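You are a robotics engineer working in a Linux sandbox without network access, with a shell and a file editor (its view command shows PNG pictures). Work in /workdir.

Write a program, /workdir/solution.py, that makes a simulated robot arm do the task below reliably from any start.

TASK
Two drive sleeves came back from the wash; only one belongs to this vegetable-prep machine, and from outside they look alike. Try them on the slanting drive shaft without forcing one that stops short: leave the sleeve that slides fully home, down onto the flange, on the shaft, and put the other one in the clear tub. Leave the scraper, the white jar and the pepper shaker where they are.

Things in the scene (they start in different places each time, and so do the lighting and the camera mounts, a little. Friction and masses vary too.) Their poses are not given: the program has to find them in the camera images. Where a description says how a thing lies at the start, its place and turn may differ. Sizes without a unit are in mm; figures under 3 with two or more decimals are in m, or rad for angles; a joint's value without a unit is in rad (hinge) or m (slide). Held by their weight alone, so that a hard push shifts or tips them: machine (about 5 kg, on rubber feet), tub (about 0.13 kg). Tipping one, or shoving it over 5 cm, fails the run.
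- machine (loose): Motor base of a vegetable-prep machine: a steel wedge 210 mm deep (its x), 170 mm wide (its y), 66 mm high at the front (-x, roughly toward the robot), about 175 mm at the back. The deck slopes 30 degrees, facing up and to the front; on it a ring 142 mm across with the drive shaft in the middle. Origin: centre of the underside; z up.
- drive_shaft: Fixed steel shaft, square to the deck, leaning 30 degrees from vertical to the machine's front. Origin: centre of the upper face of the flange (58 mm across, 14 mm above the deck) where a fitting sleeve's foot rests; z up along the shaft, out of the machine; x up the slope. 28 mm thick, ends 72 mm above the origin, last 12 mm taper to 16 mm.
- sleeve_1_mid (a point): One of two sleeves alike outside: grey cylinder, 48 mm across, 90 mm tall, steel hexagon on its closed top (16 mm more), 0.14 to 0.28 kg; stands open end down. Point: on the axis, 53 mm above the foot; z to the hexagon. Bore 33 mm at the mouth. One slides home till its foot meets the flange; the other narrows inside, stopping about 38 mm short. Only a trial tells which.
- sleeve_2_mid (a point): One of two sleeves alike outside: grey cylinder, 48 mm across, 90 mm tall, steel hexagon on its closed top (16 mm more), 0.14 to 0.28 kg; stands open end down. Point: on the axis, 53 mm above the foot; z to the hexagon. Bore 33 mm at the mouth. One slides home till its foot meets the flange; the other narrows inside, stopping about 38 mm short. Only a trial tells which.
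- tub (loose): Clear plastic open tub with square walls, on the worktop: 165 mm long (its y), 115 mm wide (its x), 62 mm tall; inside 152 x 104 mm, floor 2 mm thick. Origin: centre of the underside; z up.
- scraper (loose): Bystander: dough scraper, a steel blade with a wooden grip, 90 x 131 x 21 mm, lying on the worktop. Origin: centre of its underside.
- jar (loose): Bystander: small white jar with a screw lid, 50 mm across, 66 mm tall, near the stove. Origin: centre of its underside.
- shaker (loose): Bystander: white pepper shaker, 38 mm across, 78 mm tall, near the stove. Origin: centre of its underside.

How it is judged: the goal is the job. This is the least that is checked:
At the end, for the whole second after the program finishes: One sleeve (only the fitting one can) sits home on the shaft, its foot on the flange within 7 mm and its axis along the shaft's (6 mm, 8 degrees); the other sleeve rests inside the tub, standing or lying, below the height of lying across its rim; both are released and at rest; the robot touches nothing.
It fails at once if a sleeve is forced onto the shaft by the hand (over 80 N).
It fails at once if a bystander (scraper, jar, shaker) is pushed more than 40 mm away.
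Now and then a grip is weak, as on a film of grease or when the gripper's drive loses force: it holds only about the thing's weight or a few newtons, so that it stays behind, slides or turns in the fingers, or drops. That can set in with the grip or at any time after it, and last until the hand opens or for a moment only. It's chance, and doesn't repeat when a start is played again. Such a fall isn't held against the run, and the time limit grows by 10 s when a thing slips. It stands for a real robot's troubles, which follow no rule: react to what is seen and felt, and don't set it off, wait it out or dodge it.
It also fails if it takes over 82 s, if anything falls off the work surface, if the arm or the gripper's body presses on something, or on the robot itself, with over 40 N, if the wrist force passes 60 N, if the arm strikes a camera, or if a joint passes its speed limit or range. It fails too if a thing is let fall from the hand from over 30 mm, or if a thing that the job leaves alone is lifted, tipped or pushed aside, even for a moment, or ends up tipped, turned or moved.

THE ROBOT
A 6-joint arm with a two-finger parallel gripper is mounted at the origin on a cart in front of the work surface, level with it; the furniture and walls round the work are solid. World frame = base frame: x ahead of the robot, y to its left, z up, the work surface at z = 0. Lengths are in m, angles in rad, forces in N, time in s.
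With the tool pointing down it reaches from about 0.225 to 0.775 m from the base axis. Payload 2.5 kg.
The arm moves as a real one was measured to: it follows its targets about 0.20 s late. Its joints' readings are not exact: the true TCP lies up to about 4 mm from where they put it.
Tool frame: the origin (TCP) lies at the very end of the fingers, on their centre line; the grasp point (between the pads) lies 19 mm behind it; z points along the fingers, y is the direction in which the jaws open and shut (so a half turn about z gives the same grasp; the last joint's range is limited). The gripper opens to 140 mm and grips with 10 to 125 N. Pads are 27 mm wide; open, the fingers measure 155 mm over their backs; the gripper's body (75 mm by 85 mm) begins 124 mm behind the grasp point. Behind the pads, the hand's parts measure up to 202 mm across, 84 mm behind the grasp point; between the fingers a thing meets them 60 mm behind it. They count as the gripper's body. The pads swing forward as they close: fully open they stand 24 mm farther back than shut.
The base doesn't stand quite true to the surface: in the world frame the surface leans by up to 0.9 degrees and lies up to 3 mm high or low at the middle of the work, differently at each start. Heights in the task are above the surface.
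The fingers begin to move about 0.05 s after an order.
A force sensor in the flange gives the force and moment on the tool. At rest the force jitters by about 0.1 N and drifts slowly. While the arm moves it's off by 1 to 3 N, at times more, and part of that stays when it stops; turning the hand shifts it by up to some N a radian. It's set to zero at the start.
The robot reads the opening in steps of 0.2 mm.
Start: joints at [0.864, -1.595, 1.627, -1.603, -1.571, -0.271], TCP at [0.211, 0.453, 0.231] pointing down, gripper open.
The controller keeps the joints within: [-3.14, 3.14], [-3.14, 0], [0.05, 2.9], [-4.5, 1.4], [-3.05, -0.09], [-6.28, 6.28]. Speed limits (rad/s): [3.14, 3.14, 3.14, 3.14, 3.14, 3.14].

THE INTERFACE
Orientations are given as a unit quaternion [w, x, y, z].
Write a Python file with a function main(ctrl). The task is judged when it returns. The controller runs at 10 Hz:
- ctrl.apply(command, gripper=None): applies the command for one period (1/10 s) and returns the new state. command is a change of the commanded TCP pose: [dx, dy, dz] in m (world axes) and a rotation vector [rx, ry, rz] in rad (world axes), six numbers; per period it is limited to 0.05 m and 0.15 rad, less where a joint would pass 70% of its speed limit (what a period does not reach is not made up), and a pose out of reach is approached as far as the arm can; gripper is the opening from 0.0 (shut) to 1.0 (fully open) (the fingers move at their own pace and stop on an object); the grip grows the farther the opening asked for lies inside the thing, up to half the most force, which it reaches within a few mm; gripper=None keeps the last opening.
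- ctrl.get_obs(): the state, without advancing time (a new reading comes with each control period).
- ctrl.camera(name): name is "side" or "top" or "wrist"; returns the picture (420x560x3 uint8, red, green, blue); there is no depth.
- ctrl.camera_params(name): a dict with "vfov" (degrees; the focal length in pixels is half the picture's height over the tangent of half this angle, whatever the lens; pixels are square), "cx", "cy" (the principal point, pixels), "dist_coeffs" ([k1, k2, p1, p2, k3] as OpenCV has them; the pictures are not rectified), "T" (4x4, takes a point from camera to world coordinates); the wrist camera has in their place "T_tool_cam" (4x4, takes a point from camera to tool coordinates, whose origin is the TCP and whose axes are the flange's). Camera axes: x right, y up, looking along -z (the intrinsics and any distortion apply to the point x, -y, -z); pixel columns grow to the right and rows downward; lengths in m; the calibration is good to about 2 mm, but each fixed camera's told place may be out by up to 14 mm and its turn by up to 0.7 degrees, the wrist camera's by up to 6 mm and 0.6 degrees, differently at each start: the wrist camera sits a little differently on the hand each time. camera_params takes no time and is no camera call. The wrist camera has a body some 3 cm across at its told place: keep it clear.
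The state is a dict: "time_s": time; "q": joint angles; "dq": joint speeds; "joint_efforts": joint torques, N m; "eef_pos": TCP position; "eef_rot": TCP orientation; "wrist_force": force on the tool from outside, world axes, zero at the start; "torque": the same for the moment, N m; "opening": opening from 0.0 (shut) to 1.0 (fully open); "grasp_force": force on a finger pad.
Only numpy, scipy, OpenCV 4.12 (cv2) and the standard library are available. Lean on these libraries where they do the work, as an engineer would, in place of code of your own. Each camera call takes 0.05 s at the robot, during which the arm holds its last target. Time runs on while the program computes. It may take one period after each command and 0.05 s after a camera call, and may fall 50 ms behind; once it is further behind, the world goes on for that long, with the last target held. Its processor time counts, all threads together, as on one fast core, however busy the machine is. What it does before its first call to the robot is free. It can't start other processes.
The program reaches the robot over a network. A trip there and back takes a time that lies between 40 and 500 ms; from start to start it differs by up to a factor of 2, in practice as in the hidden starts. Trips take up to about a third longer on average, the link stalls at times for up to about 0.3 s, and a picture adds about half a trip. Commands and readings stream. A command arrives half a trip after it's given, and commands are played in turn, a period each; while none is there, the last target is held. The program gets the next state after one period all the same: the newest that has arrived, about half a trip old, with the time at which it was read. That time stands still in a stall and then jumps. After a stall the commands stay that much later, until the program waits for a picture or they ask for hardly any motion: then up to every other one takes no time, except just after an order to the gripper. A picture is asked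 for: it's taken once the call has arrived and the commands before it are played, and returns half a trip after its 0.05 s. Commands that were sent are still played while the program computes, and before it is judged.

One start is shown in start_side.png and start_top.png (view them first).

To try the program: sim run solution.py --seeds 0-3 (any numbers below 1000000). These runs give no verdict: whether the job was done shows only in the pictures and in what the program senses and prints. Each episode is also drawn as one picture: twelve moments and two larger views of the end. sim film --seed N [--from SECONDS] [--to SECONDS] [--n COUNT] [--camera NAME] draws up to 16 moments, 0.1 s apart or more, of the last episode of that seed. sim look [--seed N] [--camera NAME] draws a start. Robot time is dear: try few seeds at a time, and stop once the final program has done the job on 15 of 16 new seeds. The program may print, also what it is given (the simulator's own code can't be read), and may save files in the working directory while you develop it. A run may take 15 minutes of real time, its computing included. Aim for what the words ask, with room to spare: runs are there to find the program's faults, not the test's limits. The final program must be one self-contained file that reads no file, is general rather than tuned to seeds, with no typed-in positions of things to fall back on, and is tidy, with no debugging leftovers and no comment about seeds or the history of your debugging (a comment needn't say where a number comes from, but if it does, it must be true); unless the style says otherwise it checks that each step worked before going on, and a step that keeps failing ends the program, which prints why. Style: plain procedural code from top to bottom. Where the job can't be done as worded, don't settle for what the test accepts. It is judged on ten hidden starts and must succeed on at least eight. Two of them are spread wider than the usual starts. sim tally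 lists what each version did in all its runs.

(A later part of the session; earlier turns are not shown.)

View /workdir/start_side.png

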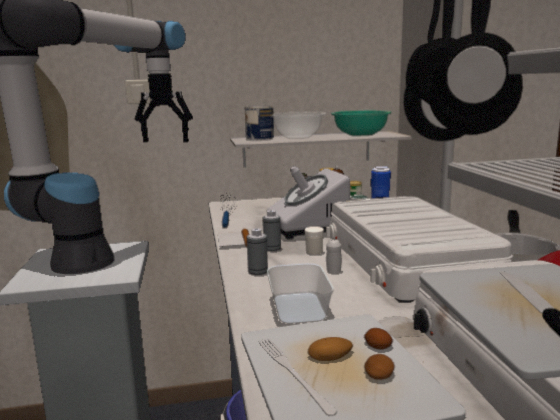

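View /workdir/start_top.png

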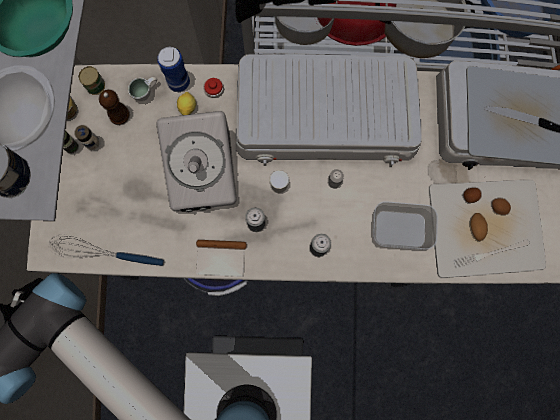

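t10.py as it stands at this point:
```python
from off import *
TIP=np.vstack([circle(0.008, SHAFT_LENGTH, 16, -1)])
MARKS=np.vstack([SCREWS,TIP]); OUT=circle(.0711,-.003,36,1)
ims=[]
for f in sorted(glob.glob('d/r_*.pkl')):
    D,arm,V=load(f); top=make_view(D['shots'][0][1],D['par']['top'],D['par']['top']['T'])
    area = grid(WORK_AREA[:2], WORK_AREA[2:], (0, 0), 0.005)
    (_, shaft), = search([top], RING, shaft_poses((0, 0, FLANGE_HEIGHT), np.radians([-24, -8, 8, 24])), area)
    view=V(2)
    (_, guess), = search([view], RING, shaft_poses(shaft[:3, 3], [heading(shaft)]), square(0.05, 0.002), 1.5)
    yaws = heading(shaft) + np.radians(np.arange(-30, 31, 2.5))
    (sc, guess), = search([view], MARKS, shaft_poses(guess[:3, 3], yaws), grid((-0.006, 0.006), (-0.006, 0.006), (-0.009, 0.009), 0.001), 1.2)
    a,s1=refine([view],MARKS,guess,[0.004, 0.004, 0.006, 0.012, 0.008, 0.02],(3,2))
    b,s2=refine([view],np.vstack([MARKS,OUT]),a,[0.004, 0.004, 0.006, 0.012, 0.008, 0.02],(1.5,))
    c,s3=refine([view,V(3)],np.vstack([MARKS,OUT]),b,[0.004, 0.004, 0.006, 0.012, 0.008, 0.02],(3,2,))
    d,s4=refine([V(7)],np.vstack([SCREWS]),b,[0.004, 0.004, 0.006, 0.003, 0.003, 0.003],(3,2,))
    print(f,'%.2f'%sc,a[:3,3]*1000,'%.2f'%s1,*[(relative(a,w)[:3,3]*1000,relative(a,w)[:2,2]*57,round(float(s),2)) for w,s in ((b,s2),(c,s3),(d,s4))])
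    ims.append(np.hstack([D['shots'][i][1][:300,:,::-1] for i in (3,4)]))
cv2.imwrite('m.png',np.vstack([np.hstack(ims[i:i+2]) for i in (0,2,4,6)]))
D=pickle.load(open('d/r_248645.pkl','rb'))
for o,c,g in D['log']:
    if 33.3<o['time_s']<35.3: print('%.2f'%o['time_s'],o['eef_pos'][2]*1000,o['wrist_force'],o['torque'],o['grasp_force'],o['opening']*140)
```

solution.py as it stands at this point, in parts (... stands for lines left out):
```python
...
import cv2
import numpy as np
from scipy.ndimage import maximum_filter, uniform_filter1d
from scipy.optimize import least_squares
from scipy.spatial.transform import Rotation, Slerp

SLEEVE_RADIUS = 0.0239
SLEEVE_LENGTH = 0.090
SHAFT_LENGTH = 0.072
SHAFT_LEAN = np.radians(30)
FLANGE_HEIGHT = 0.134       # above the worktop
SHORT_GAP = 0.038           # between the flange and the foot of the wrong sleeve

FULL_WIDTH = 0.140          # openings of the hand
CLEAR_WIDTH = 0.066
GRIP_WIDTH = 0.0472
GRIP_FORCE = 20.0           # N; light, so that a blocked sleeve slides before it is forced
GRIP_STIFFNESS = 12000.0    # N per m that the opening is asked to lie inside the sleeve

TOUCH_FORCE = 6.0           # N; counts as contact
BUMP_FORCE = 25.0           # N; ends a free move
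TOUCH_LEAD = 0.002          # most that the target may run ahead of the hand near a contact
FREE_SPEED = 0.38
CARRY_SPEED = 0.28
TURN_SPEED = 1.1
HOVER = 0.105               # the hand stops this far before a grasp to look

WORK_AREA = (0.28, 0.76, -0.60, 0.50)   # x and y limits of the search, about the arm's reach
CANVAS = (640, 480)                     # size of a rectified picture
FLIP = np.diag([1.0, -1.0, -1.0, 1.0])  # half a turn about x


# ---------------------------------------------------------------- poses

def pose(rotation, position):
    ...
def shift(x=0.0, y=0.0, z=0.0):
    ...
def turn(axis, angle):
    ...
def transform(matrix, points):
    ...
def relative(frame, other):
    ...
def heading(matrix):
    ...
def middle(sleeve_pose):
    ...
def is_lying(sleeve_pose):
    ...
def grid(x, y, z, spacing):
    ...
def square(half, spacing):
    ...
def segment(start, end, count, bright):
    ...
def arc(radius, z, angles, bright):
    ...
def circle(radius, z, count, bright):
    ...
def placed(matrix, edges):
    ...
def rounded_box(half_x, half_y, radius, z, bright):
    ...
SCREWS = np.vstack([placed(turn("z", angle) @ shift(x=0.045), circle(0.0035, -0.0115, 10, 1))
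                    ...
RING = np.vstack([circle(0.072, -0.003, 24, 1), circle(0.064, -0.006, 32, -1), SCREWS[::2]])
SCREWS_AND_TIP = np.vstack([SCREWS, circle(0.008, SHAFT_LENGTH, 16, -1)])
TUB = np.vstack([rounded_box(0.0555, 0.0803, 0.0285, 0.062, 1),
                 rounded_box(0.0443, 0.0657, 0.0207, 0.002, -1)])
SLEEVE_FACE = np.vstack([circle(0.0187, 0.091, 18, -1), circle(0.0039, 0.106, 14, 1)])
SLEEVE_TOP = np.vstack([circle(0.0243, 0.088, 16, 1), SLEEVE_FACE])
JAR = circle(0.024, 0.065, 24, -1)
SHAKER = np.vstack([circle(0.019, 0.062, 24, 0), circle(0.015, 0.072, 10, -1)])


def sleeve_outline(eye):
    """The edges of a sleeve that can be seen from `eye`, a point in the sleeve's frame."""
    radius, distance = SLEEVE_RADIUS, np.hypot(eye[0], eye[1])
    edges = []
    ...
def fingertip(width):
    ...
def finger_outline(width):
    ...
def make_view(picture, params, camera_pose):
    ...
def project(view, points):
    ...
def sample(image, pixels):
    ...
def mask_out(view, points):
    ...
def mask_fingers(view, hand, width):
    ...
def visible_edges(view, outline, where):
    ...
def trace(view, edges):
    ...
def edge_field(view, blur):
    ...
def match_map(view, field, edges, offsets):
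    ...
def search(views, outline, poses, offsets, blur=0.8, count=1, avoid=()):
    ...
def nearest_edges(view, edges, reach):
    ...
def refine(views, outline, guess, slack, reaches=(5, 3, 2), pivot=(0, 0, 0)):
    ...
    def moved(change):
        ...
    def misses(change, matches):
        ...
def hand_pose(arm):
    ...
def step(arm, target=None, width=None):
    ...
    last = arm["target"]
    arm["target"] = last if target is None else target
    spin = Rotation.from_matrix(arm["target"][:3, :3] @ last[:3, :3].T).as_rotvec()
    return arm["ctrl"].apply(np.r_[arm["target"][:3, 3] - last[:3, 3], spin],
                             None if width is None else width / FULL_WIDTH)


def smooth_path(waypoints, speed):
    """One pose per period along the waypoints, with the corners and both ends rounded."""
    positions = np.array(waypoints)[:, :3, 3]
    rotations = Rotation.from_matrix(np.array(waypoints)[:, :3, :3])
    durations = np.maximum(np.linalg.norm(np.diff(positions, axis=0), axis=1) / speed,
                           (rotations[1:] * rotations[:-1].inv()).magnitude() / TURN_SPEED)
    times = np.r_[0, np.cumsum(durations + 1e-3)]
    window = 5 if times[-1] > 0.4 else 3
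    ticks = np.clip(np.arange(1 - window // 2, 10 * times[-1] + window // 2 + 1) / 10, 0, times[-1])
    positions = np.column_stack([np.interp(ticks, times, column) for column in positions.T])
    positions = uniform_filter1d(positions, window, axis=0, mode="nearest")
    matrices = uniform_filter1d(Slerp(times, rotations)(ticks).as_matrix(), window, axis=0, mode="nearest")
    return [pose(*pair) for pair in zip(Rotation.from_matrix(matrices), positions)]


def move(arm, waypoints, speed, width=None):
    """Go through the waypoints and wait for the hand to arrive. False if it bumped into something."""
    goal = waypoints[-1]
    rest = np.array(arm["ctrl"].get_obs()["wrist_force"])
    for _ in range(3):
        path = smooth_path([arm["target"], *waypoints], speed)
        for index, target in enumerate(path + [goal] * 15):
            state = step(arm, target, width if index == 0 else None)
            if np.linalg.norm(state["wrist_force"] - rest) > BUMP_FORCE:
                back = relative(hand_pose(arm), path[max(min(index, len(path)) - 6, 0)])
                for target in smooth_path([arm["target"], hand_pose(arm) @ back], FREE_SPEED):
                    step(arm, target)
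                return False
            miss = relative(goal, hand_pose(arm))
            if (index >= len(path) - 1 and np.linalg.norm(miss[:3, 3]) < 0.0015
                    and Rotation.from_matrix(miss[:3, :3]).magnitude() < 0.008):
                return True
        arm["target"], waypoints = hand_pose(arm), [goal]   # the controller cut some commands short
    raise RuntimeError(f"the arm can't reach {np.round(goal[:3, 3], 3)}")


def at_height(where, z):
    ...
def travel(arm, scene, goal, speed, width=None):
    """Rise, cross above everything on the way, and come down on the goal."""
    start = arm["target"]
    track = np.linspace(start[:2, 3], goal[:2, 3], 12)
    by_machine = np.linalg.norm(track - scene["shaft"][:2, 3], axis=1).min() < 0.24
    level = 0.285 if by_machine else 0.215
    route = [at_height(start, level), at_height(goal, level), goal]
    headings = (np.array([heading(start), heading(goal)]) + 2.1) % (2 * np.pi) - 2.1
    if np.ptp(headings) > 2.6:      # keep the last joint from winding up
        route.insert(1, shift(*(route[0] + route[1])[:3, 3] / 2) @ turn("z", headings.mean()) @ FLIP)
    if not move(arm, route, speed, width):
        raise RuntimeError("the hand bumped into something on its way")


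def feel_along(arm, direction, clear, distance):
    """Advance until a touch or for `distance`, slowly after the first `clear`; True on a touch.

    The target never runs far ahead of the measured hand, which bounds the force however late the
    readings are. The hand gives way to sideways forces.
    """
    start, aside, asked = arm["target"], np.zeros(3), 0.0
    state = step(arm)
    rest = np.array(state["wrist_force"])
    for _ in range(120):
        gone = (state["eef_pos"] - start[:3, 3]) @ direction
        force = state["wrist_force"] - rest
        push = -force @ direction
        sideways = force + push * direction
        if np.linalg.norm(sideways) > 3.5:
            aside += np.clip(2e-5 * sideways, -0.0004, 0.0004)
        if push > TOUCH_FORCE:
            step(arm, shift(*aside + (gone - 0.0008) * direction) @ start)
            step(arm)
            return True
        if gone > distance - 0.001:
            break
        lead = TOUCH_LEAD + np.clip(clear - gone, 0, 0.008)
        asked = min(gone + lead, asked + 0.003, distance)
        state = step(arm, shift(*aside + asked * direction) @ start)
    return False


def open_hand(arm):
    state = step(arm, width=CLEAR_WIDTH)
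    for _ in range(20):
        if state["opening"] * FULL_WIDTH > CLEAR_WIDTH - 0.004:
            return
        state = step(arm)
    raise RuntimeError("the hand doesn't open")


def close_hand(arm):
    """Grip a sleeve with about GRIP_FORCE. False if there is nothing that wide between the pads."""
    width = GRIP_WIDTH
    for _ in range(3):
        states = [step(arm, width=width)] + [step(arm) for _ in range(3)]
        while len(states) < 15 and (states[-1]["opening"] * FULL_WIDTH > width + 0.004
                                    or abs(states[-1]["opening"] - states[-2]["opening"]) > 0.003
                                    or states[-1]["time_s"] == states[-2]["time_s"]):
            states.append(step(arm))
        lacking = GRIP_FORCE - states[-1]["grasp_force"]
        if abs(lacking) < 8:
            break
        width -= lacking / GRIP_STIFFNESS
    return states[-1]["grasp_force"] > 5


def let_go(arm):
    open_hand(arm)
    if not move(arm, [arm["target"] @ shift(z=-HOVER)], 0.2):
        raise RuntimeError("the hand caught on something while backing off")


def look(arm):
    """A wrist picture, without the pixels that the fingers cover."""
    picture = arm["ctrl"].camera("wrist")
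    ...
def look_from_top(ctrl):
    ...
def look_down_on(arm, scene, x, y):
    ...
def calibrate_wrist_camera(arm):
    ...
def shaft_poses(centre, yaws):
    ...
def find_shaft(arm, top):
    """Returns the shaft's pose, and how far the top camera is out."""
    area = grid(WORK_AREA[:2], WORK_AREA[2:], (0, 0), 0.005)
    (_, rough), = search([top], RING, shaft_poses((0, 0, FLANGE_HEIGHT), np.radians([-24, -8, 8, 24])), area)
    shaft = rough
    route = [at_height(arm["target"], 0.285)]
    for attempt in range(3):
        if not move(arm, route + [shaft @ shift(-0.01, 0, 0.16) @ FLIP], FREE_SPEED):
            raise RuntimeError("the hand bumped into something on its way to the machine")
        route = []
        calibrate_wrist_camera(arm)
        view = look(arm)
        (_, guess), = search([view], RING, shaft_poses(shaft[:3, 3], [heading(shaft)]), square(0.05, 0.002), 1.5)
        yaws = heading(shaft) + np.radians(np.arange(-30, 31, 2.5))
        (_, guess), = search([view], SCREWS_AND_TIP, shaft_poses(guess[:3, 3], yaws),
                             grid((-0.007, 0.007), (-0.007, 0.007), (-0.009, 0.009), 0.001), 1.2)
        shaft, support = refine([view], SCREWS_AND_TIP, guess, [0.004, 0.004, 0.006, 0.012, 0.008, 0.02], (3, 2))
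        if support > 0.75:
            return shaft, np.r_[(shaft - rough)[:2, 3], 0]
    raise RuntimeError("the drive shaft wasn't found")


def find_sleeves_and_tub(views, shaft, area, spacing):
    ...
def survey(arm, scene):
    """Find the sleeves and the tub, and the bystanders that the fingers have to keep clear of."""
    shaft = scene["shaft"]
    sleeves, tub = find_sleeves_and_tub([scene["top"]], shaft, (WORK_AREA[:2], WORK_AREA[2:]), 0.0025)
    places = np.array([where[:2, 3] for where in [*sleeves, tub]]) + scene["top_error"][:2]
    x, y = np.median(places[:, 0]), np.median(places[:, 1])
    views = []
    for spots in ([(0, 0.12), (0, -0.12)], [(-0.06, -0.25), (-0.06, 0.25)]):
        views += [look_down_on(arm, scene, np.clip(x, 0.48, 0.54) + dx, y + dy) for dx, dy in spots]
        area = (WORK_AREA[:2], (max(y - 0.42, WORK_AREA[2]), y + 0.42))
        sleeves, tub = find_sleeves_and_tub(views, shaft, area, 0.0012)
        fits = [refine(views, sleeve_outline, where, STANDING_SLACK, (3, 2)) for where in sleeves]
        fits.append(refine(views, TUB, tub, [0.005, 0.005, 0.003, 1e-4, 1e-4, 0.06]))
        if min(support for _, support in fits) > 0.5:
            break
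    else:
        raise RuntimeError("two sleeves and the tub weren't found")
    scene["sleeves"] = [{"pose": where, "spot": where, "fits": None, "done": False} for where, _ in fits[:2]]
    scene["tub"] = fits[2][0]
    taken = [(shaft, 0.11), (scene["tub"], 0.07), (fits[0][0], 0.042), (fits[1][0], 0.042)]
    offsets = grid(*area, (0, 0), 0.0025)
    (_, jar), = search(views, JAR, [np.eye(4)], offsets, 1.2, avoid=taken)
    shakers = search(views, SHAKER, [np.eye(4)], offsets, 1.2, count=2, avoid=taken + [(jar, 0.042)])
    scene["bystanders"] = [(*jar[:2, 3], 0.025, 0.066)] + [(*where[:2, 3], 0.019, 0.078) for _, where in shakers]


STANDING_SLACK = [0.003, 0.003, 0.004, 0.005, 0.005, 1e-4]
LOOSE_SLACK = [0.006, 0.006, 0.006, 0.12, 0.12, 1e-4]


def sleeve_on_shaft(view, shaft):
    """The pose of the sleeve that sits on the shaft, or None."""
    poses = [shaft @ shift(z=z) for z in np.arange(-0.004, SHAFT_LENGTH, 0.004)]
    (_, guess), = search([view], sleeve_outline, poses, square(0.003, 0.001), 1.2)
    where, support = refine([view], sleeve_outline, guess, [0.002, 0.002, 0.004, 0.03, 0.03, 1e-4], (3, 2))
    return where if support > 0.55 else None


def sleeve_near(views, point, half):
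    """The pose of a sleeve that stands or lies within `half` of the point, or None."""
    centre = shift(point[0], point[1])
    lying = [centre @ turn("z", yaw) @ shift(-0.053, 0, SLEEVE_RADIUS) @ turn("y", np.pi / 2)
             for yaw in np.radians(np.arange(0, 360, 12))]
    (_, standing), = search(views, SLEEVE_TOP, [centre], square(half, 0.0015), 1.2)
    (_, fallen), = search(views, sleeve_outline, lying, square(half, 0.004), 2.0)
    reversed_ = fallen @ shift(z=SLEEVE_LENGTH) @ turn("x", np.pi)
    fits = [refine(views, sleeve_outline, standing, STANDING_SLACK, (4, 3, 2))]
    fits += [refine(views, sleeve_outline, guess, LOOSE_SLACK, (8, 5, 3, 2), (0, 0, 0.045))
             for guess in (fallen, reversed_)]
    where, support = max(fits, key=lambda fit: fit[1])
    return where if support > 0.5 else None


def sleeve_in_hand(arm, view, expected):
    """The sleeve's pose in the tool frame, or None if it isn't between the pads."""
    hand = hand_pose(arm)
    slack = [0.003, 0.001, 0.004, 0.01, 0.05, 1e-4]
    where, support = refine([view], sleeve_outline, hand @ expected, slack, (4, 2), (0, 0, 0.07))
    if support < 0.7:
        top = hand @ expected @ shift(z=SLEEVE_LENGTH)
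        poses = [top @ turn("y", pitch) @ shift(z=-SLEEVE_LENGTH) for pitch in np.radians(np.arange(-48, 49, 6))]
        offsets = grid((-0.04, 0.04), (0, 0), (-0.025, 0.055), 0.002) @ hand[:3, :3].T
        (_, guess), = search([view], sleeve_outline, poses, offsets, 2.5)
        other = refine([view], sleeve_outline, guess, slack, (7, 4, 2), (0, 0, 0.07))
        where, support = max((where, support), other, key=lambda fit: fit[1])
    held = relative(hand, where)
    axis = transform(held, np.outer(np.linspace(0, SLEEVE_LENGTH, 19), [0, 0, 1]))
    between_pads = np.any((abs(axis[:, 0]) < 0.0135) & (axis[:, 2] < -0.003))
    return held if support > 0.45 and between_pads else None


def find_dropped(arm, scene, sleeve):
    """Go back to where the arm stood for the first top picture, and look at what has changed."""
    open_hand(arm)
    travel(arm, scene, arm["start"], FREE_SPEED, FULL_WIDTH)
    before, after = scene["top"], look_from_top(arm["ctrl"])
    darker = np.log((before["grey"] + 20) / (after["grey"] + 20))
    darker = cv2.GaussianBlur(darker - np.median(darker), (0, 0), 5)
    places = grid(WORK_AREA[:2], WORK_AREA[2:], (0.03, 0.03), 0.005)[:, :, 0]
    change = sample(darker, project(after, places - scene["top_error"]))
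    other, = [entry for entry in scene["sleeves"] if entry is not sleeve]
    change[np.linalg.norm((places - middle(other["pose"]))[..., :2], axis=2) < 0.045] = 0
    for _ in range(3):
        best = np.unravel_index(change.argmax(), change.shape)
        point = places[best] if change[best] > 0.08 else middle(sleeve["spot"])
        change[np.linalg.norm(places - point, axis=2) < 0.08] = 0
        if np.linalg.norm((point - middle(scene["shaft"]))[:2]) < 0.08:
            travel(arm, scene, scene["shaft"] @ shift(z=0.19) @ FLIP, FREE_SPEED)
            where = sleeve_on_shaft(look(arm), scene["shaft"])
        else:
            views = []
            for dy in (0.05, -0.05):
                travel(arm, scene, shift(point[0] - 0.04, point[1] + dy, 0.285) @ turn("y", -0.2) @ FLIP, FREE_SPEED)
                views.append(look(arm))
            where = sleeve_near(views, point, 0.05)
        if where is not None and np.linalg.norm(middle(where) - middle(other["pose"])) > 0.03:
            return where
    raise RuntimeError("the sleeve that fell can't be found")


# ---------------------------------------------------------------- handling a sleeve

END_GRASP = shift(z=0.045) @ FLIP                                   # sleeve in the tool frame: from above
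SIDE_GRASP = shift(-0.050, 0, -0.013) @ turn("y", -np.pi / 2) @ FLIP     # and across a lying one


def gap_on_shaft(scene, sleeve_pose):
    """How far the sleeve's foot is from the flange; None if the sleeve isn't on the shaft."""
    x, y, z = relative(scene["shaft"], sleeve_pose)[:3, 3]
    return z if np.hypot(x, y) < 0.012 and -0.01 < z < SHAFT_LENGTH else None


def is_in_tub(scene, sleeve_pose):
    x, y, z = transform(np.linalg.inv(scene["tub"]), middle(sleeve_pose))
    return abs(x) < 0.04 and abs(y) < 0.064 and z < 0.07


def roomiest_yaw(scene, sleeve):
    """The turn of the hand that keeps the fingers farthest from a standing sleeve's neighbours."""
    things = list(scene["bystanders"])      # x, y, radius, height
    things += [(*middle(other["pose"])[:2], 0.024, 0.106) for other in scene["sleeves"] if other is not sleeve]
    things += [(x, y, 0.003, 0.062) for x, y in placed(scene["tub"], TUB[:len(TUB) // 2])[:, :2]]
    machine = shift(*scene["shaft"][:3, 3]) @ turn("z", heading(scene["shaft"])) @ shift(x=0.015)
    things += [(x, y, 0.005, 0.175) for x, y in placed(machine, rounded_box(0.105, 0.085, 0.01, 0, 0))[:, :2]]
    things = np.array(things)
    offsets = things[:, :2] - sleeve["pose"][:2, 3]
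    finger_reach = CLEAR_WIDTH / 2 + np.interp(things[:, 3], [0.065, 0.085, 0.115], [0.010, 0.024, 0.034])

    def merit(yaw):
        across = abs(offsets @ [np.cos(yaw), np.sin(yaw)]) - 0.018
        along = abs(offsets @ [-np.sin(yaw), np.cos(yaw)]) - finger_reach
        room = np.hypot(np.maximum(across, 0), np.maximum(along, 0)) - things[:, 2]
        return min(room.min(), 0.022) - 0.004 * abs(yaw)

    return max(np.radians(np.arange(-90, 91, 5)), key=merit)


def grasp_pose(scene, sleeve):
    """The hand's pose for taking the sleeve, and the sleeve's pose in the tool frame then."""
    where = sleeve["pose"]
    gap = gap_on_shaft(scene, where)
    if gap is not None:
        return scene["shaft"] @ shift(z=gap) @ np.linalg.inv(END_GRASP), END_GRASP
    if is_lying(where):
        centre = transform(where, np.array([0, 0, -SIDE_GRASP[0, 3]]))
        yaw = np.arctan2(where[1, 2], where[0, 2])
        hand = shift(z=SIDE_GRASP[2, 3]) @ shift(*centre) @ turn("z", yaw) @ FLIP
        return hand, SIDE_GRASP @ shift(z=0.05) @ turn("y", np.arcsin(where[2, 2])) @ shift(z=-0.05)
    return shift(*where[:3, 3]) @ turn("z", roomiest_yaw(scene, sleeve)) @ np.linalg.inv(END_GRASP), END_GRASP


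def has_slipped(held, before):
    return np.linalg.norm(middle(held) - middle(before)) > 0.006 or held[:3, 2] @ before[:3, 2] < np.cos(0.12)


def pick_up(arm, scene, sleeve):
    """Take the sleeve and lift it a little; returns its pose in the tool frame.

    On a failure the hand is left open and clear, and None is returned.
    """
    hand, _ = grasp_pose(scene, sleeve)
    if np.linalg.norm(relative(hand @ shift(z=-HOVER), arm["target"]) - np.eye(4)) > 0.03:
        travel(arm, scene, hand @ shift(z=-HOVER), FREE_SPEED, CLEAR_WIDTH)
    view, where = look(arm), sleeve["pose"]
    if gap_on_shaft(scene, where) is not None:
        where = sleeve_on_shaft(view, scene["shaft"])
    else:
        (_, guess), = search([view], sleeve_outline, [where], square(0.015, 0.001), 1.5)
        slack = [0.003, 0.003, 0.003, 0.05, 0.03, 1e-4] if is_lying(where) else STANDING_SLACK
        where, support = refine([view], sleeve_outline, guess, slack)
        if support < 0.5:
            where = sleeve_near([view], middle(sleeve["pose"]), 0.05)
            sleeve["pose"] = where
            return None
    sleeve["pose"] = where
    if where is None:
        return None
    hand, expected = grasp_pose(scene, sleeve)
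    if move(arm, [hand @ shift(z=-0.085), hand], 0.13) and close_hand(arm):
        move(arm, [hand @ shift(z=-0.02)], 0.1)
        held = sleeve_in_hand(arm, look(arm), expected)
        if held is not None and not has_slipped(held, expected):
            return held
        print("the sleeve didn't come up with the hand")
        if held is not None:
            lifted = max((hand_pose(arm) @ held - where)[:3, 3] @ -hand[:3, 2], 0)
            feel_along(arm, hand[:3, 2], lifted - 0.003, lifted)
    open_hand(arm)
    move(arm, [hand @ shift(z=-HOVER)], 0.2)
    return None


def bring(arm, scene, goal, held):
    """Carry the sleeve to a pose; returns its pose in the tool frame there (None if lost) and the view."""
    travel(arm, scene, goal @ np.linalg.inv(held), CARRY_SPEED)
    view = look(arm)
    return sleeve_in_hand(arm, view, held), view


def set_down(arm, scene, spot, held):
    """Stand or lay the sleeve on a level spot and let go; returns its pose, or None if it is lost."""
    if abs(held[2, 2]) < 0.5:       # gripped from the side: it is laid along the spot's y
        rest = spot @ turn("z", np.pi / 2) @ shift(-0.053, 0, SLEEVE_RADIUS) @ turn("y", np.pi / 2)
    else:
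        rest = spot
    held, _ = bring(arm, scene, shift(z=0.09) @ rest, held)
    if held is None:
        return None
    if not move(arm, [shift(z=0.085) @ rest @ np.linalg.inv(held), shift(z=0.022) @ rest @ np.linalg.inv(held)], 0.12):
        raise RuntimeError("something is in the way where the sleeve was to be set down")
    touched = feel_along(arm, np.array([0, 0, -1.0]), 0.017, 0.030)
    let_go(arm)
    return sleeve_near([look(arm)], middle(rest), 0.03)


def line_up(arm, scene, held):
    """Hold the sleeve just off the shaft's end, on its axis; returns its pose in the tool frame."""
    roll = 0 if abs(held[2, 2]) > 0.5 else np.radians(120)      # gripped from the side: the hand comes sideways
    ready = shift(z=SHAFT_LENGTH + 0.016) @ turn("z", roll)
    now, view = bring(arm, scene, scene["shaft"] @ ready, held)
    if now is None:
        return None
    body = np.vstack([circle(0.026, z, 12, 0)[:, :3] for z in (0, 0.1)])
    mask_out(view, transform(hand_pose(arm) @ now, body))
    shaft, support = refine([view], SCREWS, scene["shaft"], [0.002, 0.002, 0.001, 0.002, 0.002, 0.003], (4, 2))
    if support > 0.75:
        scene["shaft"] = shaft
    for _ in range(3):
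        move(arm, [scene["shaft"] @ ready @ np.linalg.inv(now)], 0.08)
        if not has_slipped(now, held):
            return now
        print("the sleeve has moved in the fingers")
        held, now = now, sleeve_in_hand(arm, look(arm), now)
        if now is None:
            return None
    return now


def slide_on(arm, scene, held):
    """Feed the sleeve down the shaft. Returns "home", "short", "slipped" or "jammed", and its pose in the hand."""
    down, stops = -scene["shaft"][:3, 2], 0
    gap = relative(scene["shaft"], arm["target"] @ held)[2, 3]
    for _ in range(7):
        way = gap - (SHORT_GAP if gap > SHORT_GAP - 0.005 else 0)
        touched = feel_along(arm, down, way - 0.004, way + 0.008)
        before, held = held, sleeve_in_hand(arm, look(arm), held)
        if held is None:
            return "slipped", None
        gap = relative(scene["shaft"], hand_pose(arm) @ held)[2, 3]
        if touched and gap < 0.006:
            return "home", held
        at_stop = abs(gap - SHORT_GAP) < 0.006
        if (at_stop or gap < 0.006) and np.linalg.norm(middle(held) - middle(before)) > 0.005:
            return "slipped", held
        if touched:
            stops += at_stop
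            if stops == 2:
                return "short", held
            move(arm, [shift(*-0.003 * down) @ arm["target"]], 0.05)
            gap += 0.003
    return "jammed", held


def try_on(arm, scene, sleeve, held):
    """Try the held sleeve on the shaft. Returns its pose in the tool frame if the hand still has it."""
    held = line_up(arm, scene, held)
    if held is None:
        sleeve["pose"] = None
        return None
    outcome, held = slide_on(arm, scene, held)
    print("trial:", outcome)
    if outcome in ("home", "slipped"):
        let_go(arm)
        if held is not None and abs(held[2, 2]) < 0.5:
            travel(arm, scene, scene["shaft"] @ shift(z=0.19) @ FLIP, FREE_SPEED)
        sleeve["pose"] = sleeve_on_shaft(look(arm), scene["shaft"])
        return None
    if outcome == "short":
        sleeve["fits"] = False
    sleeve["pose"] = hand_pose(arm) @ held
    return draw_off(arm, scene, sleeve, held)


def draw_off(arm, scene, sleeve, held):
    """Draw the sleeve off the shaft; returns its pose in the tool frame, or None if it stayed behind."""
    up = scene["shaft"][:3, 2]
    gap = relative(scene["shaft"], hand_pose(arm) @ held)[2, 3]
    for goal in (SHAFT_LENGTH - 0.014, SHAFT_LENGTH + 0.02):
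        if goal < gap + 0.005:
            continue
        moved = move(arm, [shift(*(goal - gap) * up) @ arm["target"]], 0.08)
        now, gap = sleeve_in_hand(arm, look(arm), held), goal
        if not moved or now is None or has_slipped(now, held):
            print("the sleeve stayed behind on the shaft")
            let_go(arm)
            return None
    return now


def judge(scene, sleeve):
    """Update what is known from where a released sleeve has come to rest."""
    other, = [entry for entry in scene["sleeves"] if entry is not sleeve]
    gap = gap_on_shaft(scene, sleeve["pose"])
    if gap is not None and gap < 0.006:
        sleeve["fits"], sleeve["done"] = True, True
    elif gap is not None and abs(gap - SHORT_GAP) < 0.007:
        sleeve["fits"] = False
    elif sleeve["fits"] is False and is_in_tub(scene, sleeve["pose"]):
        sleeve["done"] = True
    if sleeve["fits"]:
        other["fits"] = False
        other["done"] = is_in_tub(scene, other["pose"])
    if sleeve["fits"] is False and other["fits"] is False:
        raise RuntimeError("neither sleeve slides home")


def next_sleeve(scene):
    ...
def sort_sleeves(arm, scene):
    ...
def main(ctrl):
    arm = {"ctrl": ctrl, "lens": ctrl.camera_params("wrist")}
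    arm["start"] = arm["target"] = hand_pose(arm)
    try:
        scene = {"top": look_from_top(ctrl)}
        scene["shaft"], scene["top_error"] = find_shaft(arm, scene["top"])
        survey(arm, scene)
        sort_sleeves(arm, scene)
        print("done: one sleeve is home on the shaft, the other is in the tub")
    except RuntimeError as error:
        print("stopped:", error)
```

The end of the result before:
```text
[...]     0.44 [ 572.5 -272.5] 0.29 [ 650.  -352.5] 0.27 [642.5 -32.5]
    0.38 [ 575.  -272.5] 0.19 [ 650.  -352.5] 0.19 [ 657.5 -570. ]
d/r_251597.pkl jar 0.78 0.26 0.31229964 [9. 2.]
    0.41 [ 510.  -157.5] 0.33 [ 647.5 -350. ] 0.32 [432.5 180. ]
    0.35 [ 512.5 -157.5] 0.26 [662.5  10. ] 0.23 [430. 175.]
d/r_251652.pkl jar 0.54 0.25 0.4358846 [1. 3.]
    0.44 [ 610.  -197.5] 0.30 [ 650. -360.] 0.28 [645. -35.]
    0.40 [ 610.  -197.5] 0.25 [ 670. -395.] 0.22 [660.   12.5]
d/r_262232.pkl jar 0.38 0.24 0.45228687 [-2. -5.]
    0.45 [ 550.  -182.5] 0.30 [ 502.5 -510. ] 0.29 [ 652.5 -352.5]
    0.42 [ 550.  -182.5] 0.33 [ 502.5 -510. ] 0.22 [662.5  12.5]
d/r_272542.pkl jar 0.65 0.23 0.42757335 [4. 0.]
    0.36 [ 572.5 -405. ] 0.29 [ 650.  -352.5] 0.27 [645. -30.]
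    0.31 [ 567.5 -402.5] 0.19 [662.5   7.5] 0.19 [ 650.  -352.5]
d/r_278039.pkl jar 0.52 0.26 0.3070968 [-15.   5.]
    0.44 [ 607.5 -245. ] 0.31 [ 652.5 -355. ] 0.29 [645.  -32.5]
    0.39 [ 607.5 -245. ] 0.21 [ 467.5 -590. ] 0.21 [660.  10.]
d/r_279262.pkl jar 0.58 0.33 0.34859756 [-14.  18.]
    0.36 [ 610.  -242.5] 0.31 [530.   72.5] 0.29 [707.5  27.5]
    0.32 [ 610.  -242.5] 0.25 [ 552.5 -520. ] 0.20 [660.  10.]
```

```bash
cd /workdir; python3 - <<'E'
s=open('solution.py').read()
def rep(a,b):
    global s
    assert s.count(a)==1,(s.count(a),a); s=s.replace(a,b)
def cut(a,b,new):
    global s
    i=s.index(a); j=s.index(b,i); s=s[:i]+new+s[j:]
rep("GRIP_FORCE = 20.0 ","GRIP_FORCE = 18.0 ")
rep("if abs(lacking) < 8:","if abs(lacking) < 5:")
rep("circle(0.019, 0.062, 24, 0), circle(0.015, 0.072, 10, -1)","circle(0.019, 0.064, 20, 0), circle(0.013, 0.074, 10, -1)")
rep('''
WORK_AREA =''','''
# How far off a first guess of a sleeve's pose may be: along its x, y, z and about them.
STANDING_SLACK = [0.003, 0.003, 0.004, 0.005, 0.005, 1e-4]
LYING_SLACK = [0.005, 0.005, 0.005, 0.1, 0.05, 1e-4]
HELD_SLACK = [0.003, 0.001, 0.004, 0.01, 0.05, 1e-4]

WORK_AREA =''')
rep('''STANDING_SLACK = [0.003, 0.003, 0.004, 0.005, 0.005, 1e-4]
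LOOSE_SLACK = [0.006, 0.006, 0.006, 0.12, 0.12, 1e-4]


''','')
rep("guess, LOOSE_SLACK,","guess, LYING_SLACK,")
rep("reversed_ = fallen @ shift(z=SLEEVE_LENGTH) @ turn(\"x\", np.pi)","reversed_ = fallen @ shift(z=SLEEVE_LENGTH) @ FLIP")
rep("    slack = [0.003, 0.001, 0.004, 0.01, 0.05, 1e-4]\n","")
rep("hand @ expected, slack,","hand @ expected, HELD_SLACK,")
rep("guess, slack, (7, 4, 2)","guess, HELD_SLACK, (7, 4, 2)")
rep('''    """The sleeve's pose in the tool frame, or None if it isn't between the pads."""
''','''    """The sleeve's pose in the tool frame, or None if it isn't between the pads."""
    if has_dropped(arm):
        return None
''')
rep('''def smooth_path(''','''def has_dropped(arm):
    """True if the pads, having gripped, no longer press on anything."""
    return arm["gripping"] and arm["ctrl"].get_obs()["grasp_force"] < 0.05


def smooth_path(''')
rep('''wait for the hand to arrive. False if it bumped into something."""''','''wait for the hand to arrive. False after a bump or a drop."""''')
rep('''                return False
            miss =''','''                return False
            if has_dropped(arm):
                return False
            miss =''')
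rep('''    if not move(arm, route, speed, width):
''','''    if not move(arm, route, speed, width) and not has_dropped(arm):
''')
rep("        if gone > distance - 0.001:","        if gone > distance - 0.001 or has_dropped(arm):")
rep('''def open_hand(arm):
''','''def open_hand(arm):
    arm["gripping"] = False
''')
rep('''    return states[-1]["grasp_force"] > 5
''','''    arm["gripping"] = states[-1]["grasp_force"] > 5
    return arm["gripping"]
''')
rep("""Returns the shaft's pose, and how far the top camera is out.""","""The shaft's pose: roughly from the top camera, then from the wrist, looking along it.""")
rep('''    (_, rough), = search([top], RING''','''    (_, shaft), = search([top], RING''')
rep("    shaft = rough\n","")
rep("    for attempt in range(3):\n        if not move","    for _ in range(3):\n        if not move")
rep("return shaft, np.r_[(shaft - rough)[:2, 3], 0]","return shaft")
rep(''' + scene["top_error"][:2]''','')
cut('''    taken = [(shaft, 0.11)''','def sleeve_on_shaft','''
    # The sleeves show how far the top camera is out; corrected, it helps to find the bystanders.
    tops = np.vstack([placed(where, SLEEVE_TOP) for where, _ in fits[:2]])
    (_, error), = search([scene["top"]], tops, [np.eye(4)], square(0.04, 0.001))
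    scene["top"]["projection"] = scene["top"]["projection"] @ error
    views.append(scene["top"])
    taken = [(shaft, 0.11), (scene["tub"], 0.07), (fits[0][0], 0.042), (fits[1][0], 0.042)]
    offsets = grid(*area, (0, 0), 0.0025)
    (_, jar), = search(views, JAR, [np.eye(4)], offsets, 1.0, avoid=taken)
    (_, shaker), *alike = search(views, SHAKER, [np.eye(4)], offsets, 1.0, count=3, avoid=taken + [(jar, 0.042)])
    scene["bystanders"] = [(*jar[:2, 3], 0.025, 0.066), (*shaker[:2, 3], 0.019, 0.078)]
    scene["bystanders"] += [(*where[:2, 3], 0.012, 0.078) for _, where in alike]


''')
rep('''project(after, places - scene["top_error"])''','project(before, places)')
cut('def roomiest_yaw','def has_slipped','''def obstacles(scene, sleeve):
    """Everything that stands near the worktop besides this sleeve, as rows of x, y, radius, height."""
    rows = list(scene["bystanders"])
    for z in (0.02, 0.045, 0.07):
        x, y, height = transform(other_sleeve(scene, sleeve)["pose"], np.array([0, 0, z]))
        rows.append((x, y, SLEEVE_RADIUS, height + SLEEVE_RADIUS))
    rows += [(x, y, 0.003, 0.062) for x, y in placed(scene["tub"], TUB[:len(TUB) // 2])[:, :2]]
    machine = shift(*scene["shaft"][:3, 3]) @ turn("z", heading(scene["shaft"])) @ shift(x=0.015)
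    rows += [(x, y, 0.005, 0.175) for x, y in placed(machine, rounded_box(0.105, 0.085, 0.01, 0, 0))[:, :2]]
    return np.array(rows)


def finger_room(hand, things):
    """The least distance from the open fingers of a hand that points down to the things, up to 22 mm."""
    local = abs((things[:, :2] - hand[:2, 3]) @ hand[:2, :2])
    thickness = np.interp(things[:, 3] - hand[2, 3], [0.04, 0.055, 0.08], [0.008, 0.018, 0.032])
    across = np.maximum(local[:, 0] - 0.016, 0)
    along = np.maximum(local[:, 1] - CLEAR_WIDTH / 2 - thickness, 0)
    return min((np.hypot(across, along) - things[:, 2]).min(), 0.022)


def grasp_pose(scene, sleeve):
    """The hand's pose for taking the sleeve, and the sleeve's pose in the tool frame then."""
    where = sleeve["pose"]
    if gap_on_shaft(scene, where) is not None:
        lean = np.cross(scene["shaft"][:3, 2], where[:3, 2])
        aligned = pose(Rotation.from_rotvec(lean) * Rotation.from_matrix(scene["shaft"][:3, :3]), where[:3, 3])
        return aligned @ np.linalg.inv(END_GRASP), END_GRASP
    options = []    # hand, sleeve in the tool frame, and a small penalty for straying from the usual
    if is_lying(where):
        yaw, slope = np.arctan2(where[1, 2], where[0, 2]), np.arcsin(where[2, 2])
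        for z in np.arange(0.035, 0.071, 0.005):
            on_axis = transform(where, np.array([0, 0, z]))
            hand = shift(*on_axis) @ turn("z", yaw) @ FLIP @ shift(z=SIDE_DEPTH)
            held = shift(z=-SIDE_DEPTH) @ turn("y", slope - np.pi / 2) @ FLIP @ shift(z=-z)
            options.append((hand, held, 0.2 * abs(z - 0.05)))
    else:
        for yaw in np.radians(np.arange(-90, 91, 5)):
            hand = shift(*where[:3, 3]) @ turn("z", yaw) @ np.linalg.inv(END_GRASP)
            options.append((hand, END_GRASP, 0.004 * abs(yaw)))
    things = obstacles(scene, sleeve)
    return max(options, key=lambda option: finger_room(option[0], things) - option[2])[:2]


''')
cut('END_GRASP = shift','def gap_on_shaft','''END_GRASP = shift(z=0.045) @ FLIP   # a sleeve gripped from its top, in the tool frame
SIDE_DEPTH = 0.013                  # how far the fingers reach past the axis of a lying sleeve


def other_sleeve(scene, sleeve):
    return next(entry for entry in scene["sleeves"] if entry is not sleeve)


def is_side_grasp(held):
    return abs(held[2, 2]) < 0.5


''')
s=s.replace('''    other, = [entry for entry in scene["sleeves"] if entry is not sleeve]
''','''    other = other_sleeve(scene, sleeve)
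''')
rep('''        slack = [0.003, 0.003, 0.003, 0.05, 0.03, 1e-4] if is_lying(where) else STANDING_SLACK
        where, support = refine([view], sleeve_outline, guess, slack)
        if support < 0.5:
            where = sleeve_near([view], middle(sleeve["pose"]), 0.05)
            sleeve["pose"] = where
''','''        slack = [0.002, 0.003, 0.003, 0.05, 0.01, 1e-4] if is_lying(where) else STANDING_SLACK
        where, support = refine([view], sleeve_outline, guess, slack, pivot=(0, 0, 0.045))
        if support < 0.5:
            sleeve["pose"] = sleeve_near([view], middle(sleeve["pose"]), 0.05)
''')
cut('def set_down','def draw_off','''def set_down(arm, scene, spot, held):
    """Stand or lay the sleeve on a level spot and let go; returns its pose, or None if it is lost."""
    rest = spot
    if is_side_grasp(held):
        rest = spot @ turn("z", np.pi / 2) @ shift(-0.053, 0, SLEEVE_RADIUS) @ turn("y", np.pi / 2)
    held, _ = bring(arm, scene, shift(z=0.115) @ rest, held)
    if held is not None:
        route = [shift(z=z) @ rest @ np.linalg.inv(held) for z in (0.1, 0.02)]
        if not move(arm, route, 0.14) and not has_dropped(arm):
            raise RuntimeError("something is in the way where the sleeve was to be set down")
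        lowered = hand_pose(arm) @ held
        held = sleeve_in_hand(arm, look(arm), held)
    if held is None:
        open_hand(arm)
        return sleeve_near([look(arm)], middle(rest), 0.05) if above(arm["target"], rest) else None
    height = max((hand_pose(arm) @ held - rest)[2, 3], 0)
    feel_along(arm, np.array([0, 0, -1.0]), height - 0.007, height + 0.008)
    let_go(arm)
    return sleeve_near([look(arm)], middle(rest), 0.035)


def line_up(arm, scene, held):
    """Bring the sleeve to the shaft's end, on its axis.

    Returns its pose in the tool frame (None if it is lost) and whether it is fit for a trial.
    """
    roll = turn("z", np.radians(120) if is_side_grasp(held) else 0)     # such a hand has to come sideways
    now, view = bring(arm, scene, scene["shaft"] @ shift(z=SHAFT_LENGTH + 0.05) @ roll, held)
    if now is None or now[:3, 2] @ held[:3, 2] < np.cos(0.3):
        return now, False
    body = np.vstack([circle(0.026, z, 12, 0)[:, :3] for z in (0, 0.1)])
    mask_out(view, transform(hand_pose(arm) @ now, body))
    shaft, support = refine([view], SCREWS, scene["shaft"], [0.002, 0.002, 0.001, 0.002, 0.002, 0.003], (4, 2))
    if support > 0.75:
        scene["shaft"] = shaft
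    arrived = move(arm, [scene["shaft"] @ shift(z=SHAFT_LENGTH + 0.006) @ roll @ np.linalg.inv(now)], 0.12)
    if arrived and not has_slipped(now, held):
        return now, True
    print("the sleeve has moved in the fingers")
    held, now = now, sleeve_in_hand(arm, look(arm), now)
    return now, arrived and now is not None and not has_slipped(now, held)


def slide_on(arm, scene, held):
    """Feed the sleeve down the shaft. Returns "home", "short", "slipped" or "jammed", and its pose in the hand."""
    down, stops, touches = -scene["shaft"][:3, 2], 0, 0
    gap, touched = relative(scene["shaft"], arm["target"] @ held)[2, 3], False
    for _ in range(8):
        way = gap - (SHORT_GAP if gap > SHORT_GAP - 0.004 else 0)
        if touched:     # back off and feel again: a true stop comes twice, a snag gives way
            move(arm, [shift(*-0.002 * down) @ arm["target"]], 0.05)
            touched = feel_along(arm, down, 0, 0.01)
        else:
            touched = feel_along(arm, down, way - 0.004, way + 0.008)
        before, held = held, sleeve_in_hand(arm, look(arm), held)
        if held is None:
            return "slipped", None
        gap = relative(scene["shaft"], hand_pose(arm) @ held)[2, 3]
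        at_flange, at_stop = gap < GAP_TOLERANCE, abs(gap - SHORT_GAP) < GAP_TOLERANCE
        if touched and at_flange:
            return "home", held
        if (at_flange or at_stop) and np.linalg.norm(middle(held) - middle(before)) > 0.005:
            return "slipped", held
        stops = stops + 1 if touched and at_stop else 0
        touches += touched
        if stops == 2:
            return "short", held
        if touches == 4:
            break
    return "jammed", held


def try_on(arm, scene, sleeve, held):
    """Try the held sleeve on the shaft. Returns its pose in the tool frame if the hand still has it."""
    for _ in range(2):
        held, ready = line_up(arm, scene, held)
        if held is None:
            sleeve["pose"] = None
        if not ready:
            return held
        outcome, held = slide_on(arm, scene, held)
        print("trial:", outcome)
        if outcome in ("home", "slipped"):
            let_go(arm)
            sleeve["pose"] = sleeve_on_shaft(look(arm), scene["shaft"])
            return None
        if outcome == "short":
            sleeve["fits"] = False
        held = draw_off(arm, scene, sleeve, held)
        if held is None or outcome == "short":
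            return held
    raise RuntimeError("the sleeve keeps jamming on the shaft")


''')
rep("        lowered = hand_pose(arm) @ held\n","")
rep('''        open_hand(arm)
        return sleeve_near([look(arm)], middle(rest), 0.05) if above(arm["target"], rest) else None
''','''        return None
''')
rep('''            let_go(arm)
            return None
    return now''','''            let_go(arm)
            sleeve["pose"] = sleeve_on_shaft(look(arm), scene["shaft"])
            return None
    return now''')
rep("if gap is not None and gap < 0.006:","if gap is not None and gap < GAP_TOLERANCE:")
rep("abs(gap - SHORT_GAP) < 0.007:","abs(gap - SHORT_GAP) < GAP_TOLERANCE:")
rep('''wrong sleeve

FULL''','''wrong sleeve
GAP_TOLERANCE = 0.007       # of a measured gap

FULL''')
rep('''"lens": ctrl.camera_params("wrist")}''','''"lens": ctrl.camera_params("wrist"), "gripping": False}''')
rep('''scene["shaft"], scene["top_error"] = find''','''scene["shaft"] = find''')
open('solution.py','w').write(s)
E
sed -i 's/ roomiest_yaw/ grasp_pose/' wrap.py
cat > inj.py <<'E'

def _inject(P):
    st={'n':0,'k':None,'w':None}
    def hook(s,g):
        if g is not None and g*140<49:
            st['w']=g
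            if st['k'] is None or st['k']>12: st['n']+=1; st['k']=0
        if st['k'] is not None: st['k']+=1
        if st['n']==_GRIP and st['k'] is not None:
            if st['k']==_AT: print('INJECT at',s.get_obs()['time_s'],s.get_obs()['eef_pos']*1000); return 49/140
            if st['k']==_AT+_LEN and g is None and s.get_obs()['opening']*140<52: return st['w']
        return g
    P.hook=hook
E
mk(){ cat solution.py wrap.py inj.py > dev.py; echo "_GRIP,_AT,_LEN=$1,$2,$3" >> dev.py; }; mk 1 25 4; sim run dev.py --seeds 4; cat d/r_278039.txt | tail -n +18
```

```text
seed 4: stopped at 41.26 s: the force at the wrist passed 60 N (41.26 s, 2.03 s of it while the program computed)
  peaks (forces smoothed over 0.04 s; joint_speed as a share of its limit): {'wrist_N': 60.32, 'joint_speed': 0.45}
  printed:
    tag 278039
    INJECT at 14.8 [519.3  31.5 272.8]
    lost the sleeve; looking for it
    trial: home
seed 4 drawn, picture: /workdir/pics/film_15_4.png
1 run
  8.6 #4 survey None g0[ 612.5 -110.   607.5 -245.   652.5 -355.   647.5  -32.5]
  8.6 #4 grasp_pose (<[523.6  -2.9  44.3] z[  0.    0.  -57.3]>, <[ 0.  0. 45.] z[  0.    0.  -57.3]>) g0
 10.7 #5 search ((0.584, <[521.6  -1.9  -0.7] z[ 0.4  0.5 57.3]>)) g0
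 10.7 #5 refine (<[522.7  -1.9   4.8] z[ 0.2  0.2 57.3]>, 0.920) g0
 10.7 #5 grasp_pose (<[522.7  -1.9  49.8] z[  0.    0.  -57.3]>, <[ 0.  0. 45.] z[  0.    0.  -57.3]>) g0
 12.6 #5 close_hand True g18
 13.5 #6 refine (<[522.1  -2.   23.8] z[ 0.3  0.1 57.3]>, 1.000) g18
 13.5 #6 sleeve_in_hand <[-0.5  0.2 45.6] z[  0.3  -0.1 -57.3]> g18
 13.5 #6 pick_up <[-0.5  0.2 45.6] z[  0.3  -0.1 -57.3]> g18
 15.2 #7 sleeve_in_hand None g0
 15.2 #7 line_up (None, False) g0
 21.3 #10 search ((0.098, <[690.5  19.5   0. ] z[ 0.   0.  57.3]>)) g0
 21.4 #10 search ((0.594, <[626.2  76.   23.9] z[56.  11.9  0. ]>)) g0
 21.4 #10 refine (<[694.9  20.1   1.6] z[-3.3  0.1 57.2]>, 0.219) g0
 21.4 #10 refine (<[626.7  75.2  27.4] z[55.7 13.3 -2.3]>, 0.793) g0
 21.4 #10 refine (<[713.6  96.1  20.2] z[-55.1 -13.4   8. ]>, 0.707) g0
 21.4 #10 sleeve_near <[626.7  75.2  27.4] z[55.7 13.3 -2.3]> g0
 21.4 #10 find_dropped <[626.7  75.2  27.4] z[55.7 13.3 -2.3]> g0
 21.4 #10 grasp_pose (<[ 544.3 -199.9   47.2] z[  0.    0.  -57.3]>, <[ 0.  0. 45.] z[  0.    0.  -57.3]>) g0
 23.1 #11 search ((0.618, <[ 542.3 -198.9    2.2] z[ 0.2  0.2 57.3]>)) g0
 23.1 #11 refine (<[ 542.6 -199.     5.6] z[ 0.2  0.3 57.3]>, 0.912) g0
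 23.1 #11 grasp_pose (<[ 542.6 -199.    50.6] z[  0.    0.  -57.3]>, <[ 0.  0. 45.] z[  0.    0.  -57.3]>) g0
 25.1 #11 close_hand True g19
 25.9 #12 refine (<[ 541.9 -199.2   24.4] z[ 0.3  0.3 57.3]>, 0.989) g19
 25.9 #12 sleeve_in_hand <[-0.6  0.3 45.8] z[  0.3  -0.3 -57.3]> g19
 25.9 #12 pick_up <[-0.6  0.3 45.8] z[  0.3  -0.3 -57.3]> g19
 29.5 #13 refine (<[506.1 297.9 240.8] z[-27.5   6.1  49.9]>, 0.944) g19
 29.5 #13 sleeve_in_hand <[-0.6  0.4 45.7] z[  0.3  -0.3 -57.3]> g19
 29.5 #13 refine (<[564.9 285.6 135.1] z[-27.6   6.   49.9]>, 1.000) g19
 30.4 #13 line_up (<[-0.6  0.4 45.7] z[  0.3  -0.3 -57.3]>, True) g19
 33.8 #13 feel_along False g19 F[-0.   5.5 -3.5] hand_in_shaft<[ 0.1  0.1 76.4] z[  0.3   0.3 -57.3]>
 34.1 #14 refine (<[550.4 288.7 160.6] z[-27.6   6.   49.9]>, 0.911) g19
 34.1 #14 sleeve_in_hand <[-0.7  0.3 46.2] z[  0.3  -0.3 -57.3]> g19
 36.1 #14 feel_along True g20 F[-9.1  5.9  6.5] hand_in_shaft<[ 0.7  0.4 46.5] z[  0.4   0.4 -57.3]>
 36.3 #15 refine (<[564.2 285.8 136. ] z[-27.6   6.   49.9]>, 0.932) g19
 36.3 #15 sleeve_in_hand <[-0.6  0.4 45.7] z[  0.3  -0.3 -57.3]> g19
 36.3 #15 slide_on (home, <[-0.6  0.4 45.7] z[  0.3  -0.3 -57.3]>) g19 F[-0.2  5.9 -4. ] hand_in_shaft<[ 0.2  0.2 46.8] z[  0.3   0.3 -57.3]>
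 38.1 #16 search ((0.642, <[561.9 286.  138.6] z[-27.6   6.   49.9]>)) g0
 38.1 #16 refine (<[562.  286.3 136.6] z[-27.5   5.9  49.9]>, 0.894) g0
 38.1 #16 sleeve_on_shaft <[562.  286.3 136.6] z[-27.5   5.9  49.9]> g0
 38.1 #16 grasp_pose (<[675.3  86.7  12.4] z[  0.    0.  -57.3]>, <[-50.   0. -15.] z[57.3  0.   2.3]>) g0
 40.4 #17 search ((0.620, <[623.7  75.2  27.4] z[55.7 13.3 -2.3]>)) g0
 40.4 #17 refine (<[625.6  74.9  28.2] z[55.7 13.3 -1. ]>, 0.817) g0
 40.4 #17 grasp_pose (<[674.3  86.5  14.3] z[  0.    0.  -57.3]>, <[-50.    0.  -13.9] z[57.3  0.   1. ]>) g0
```

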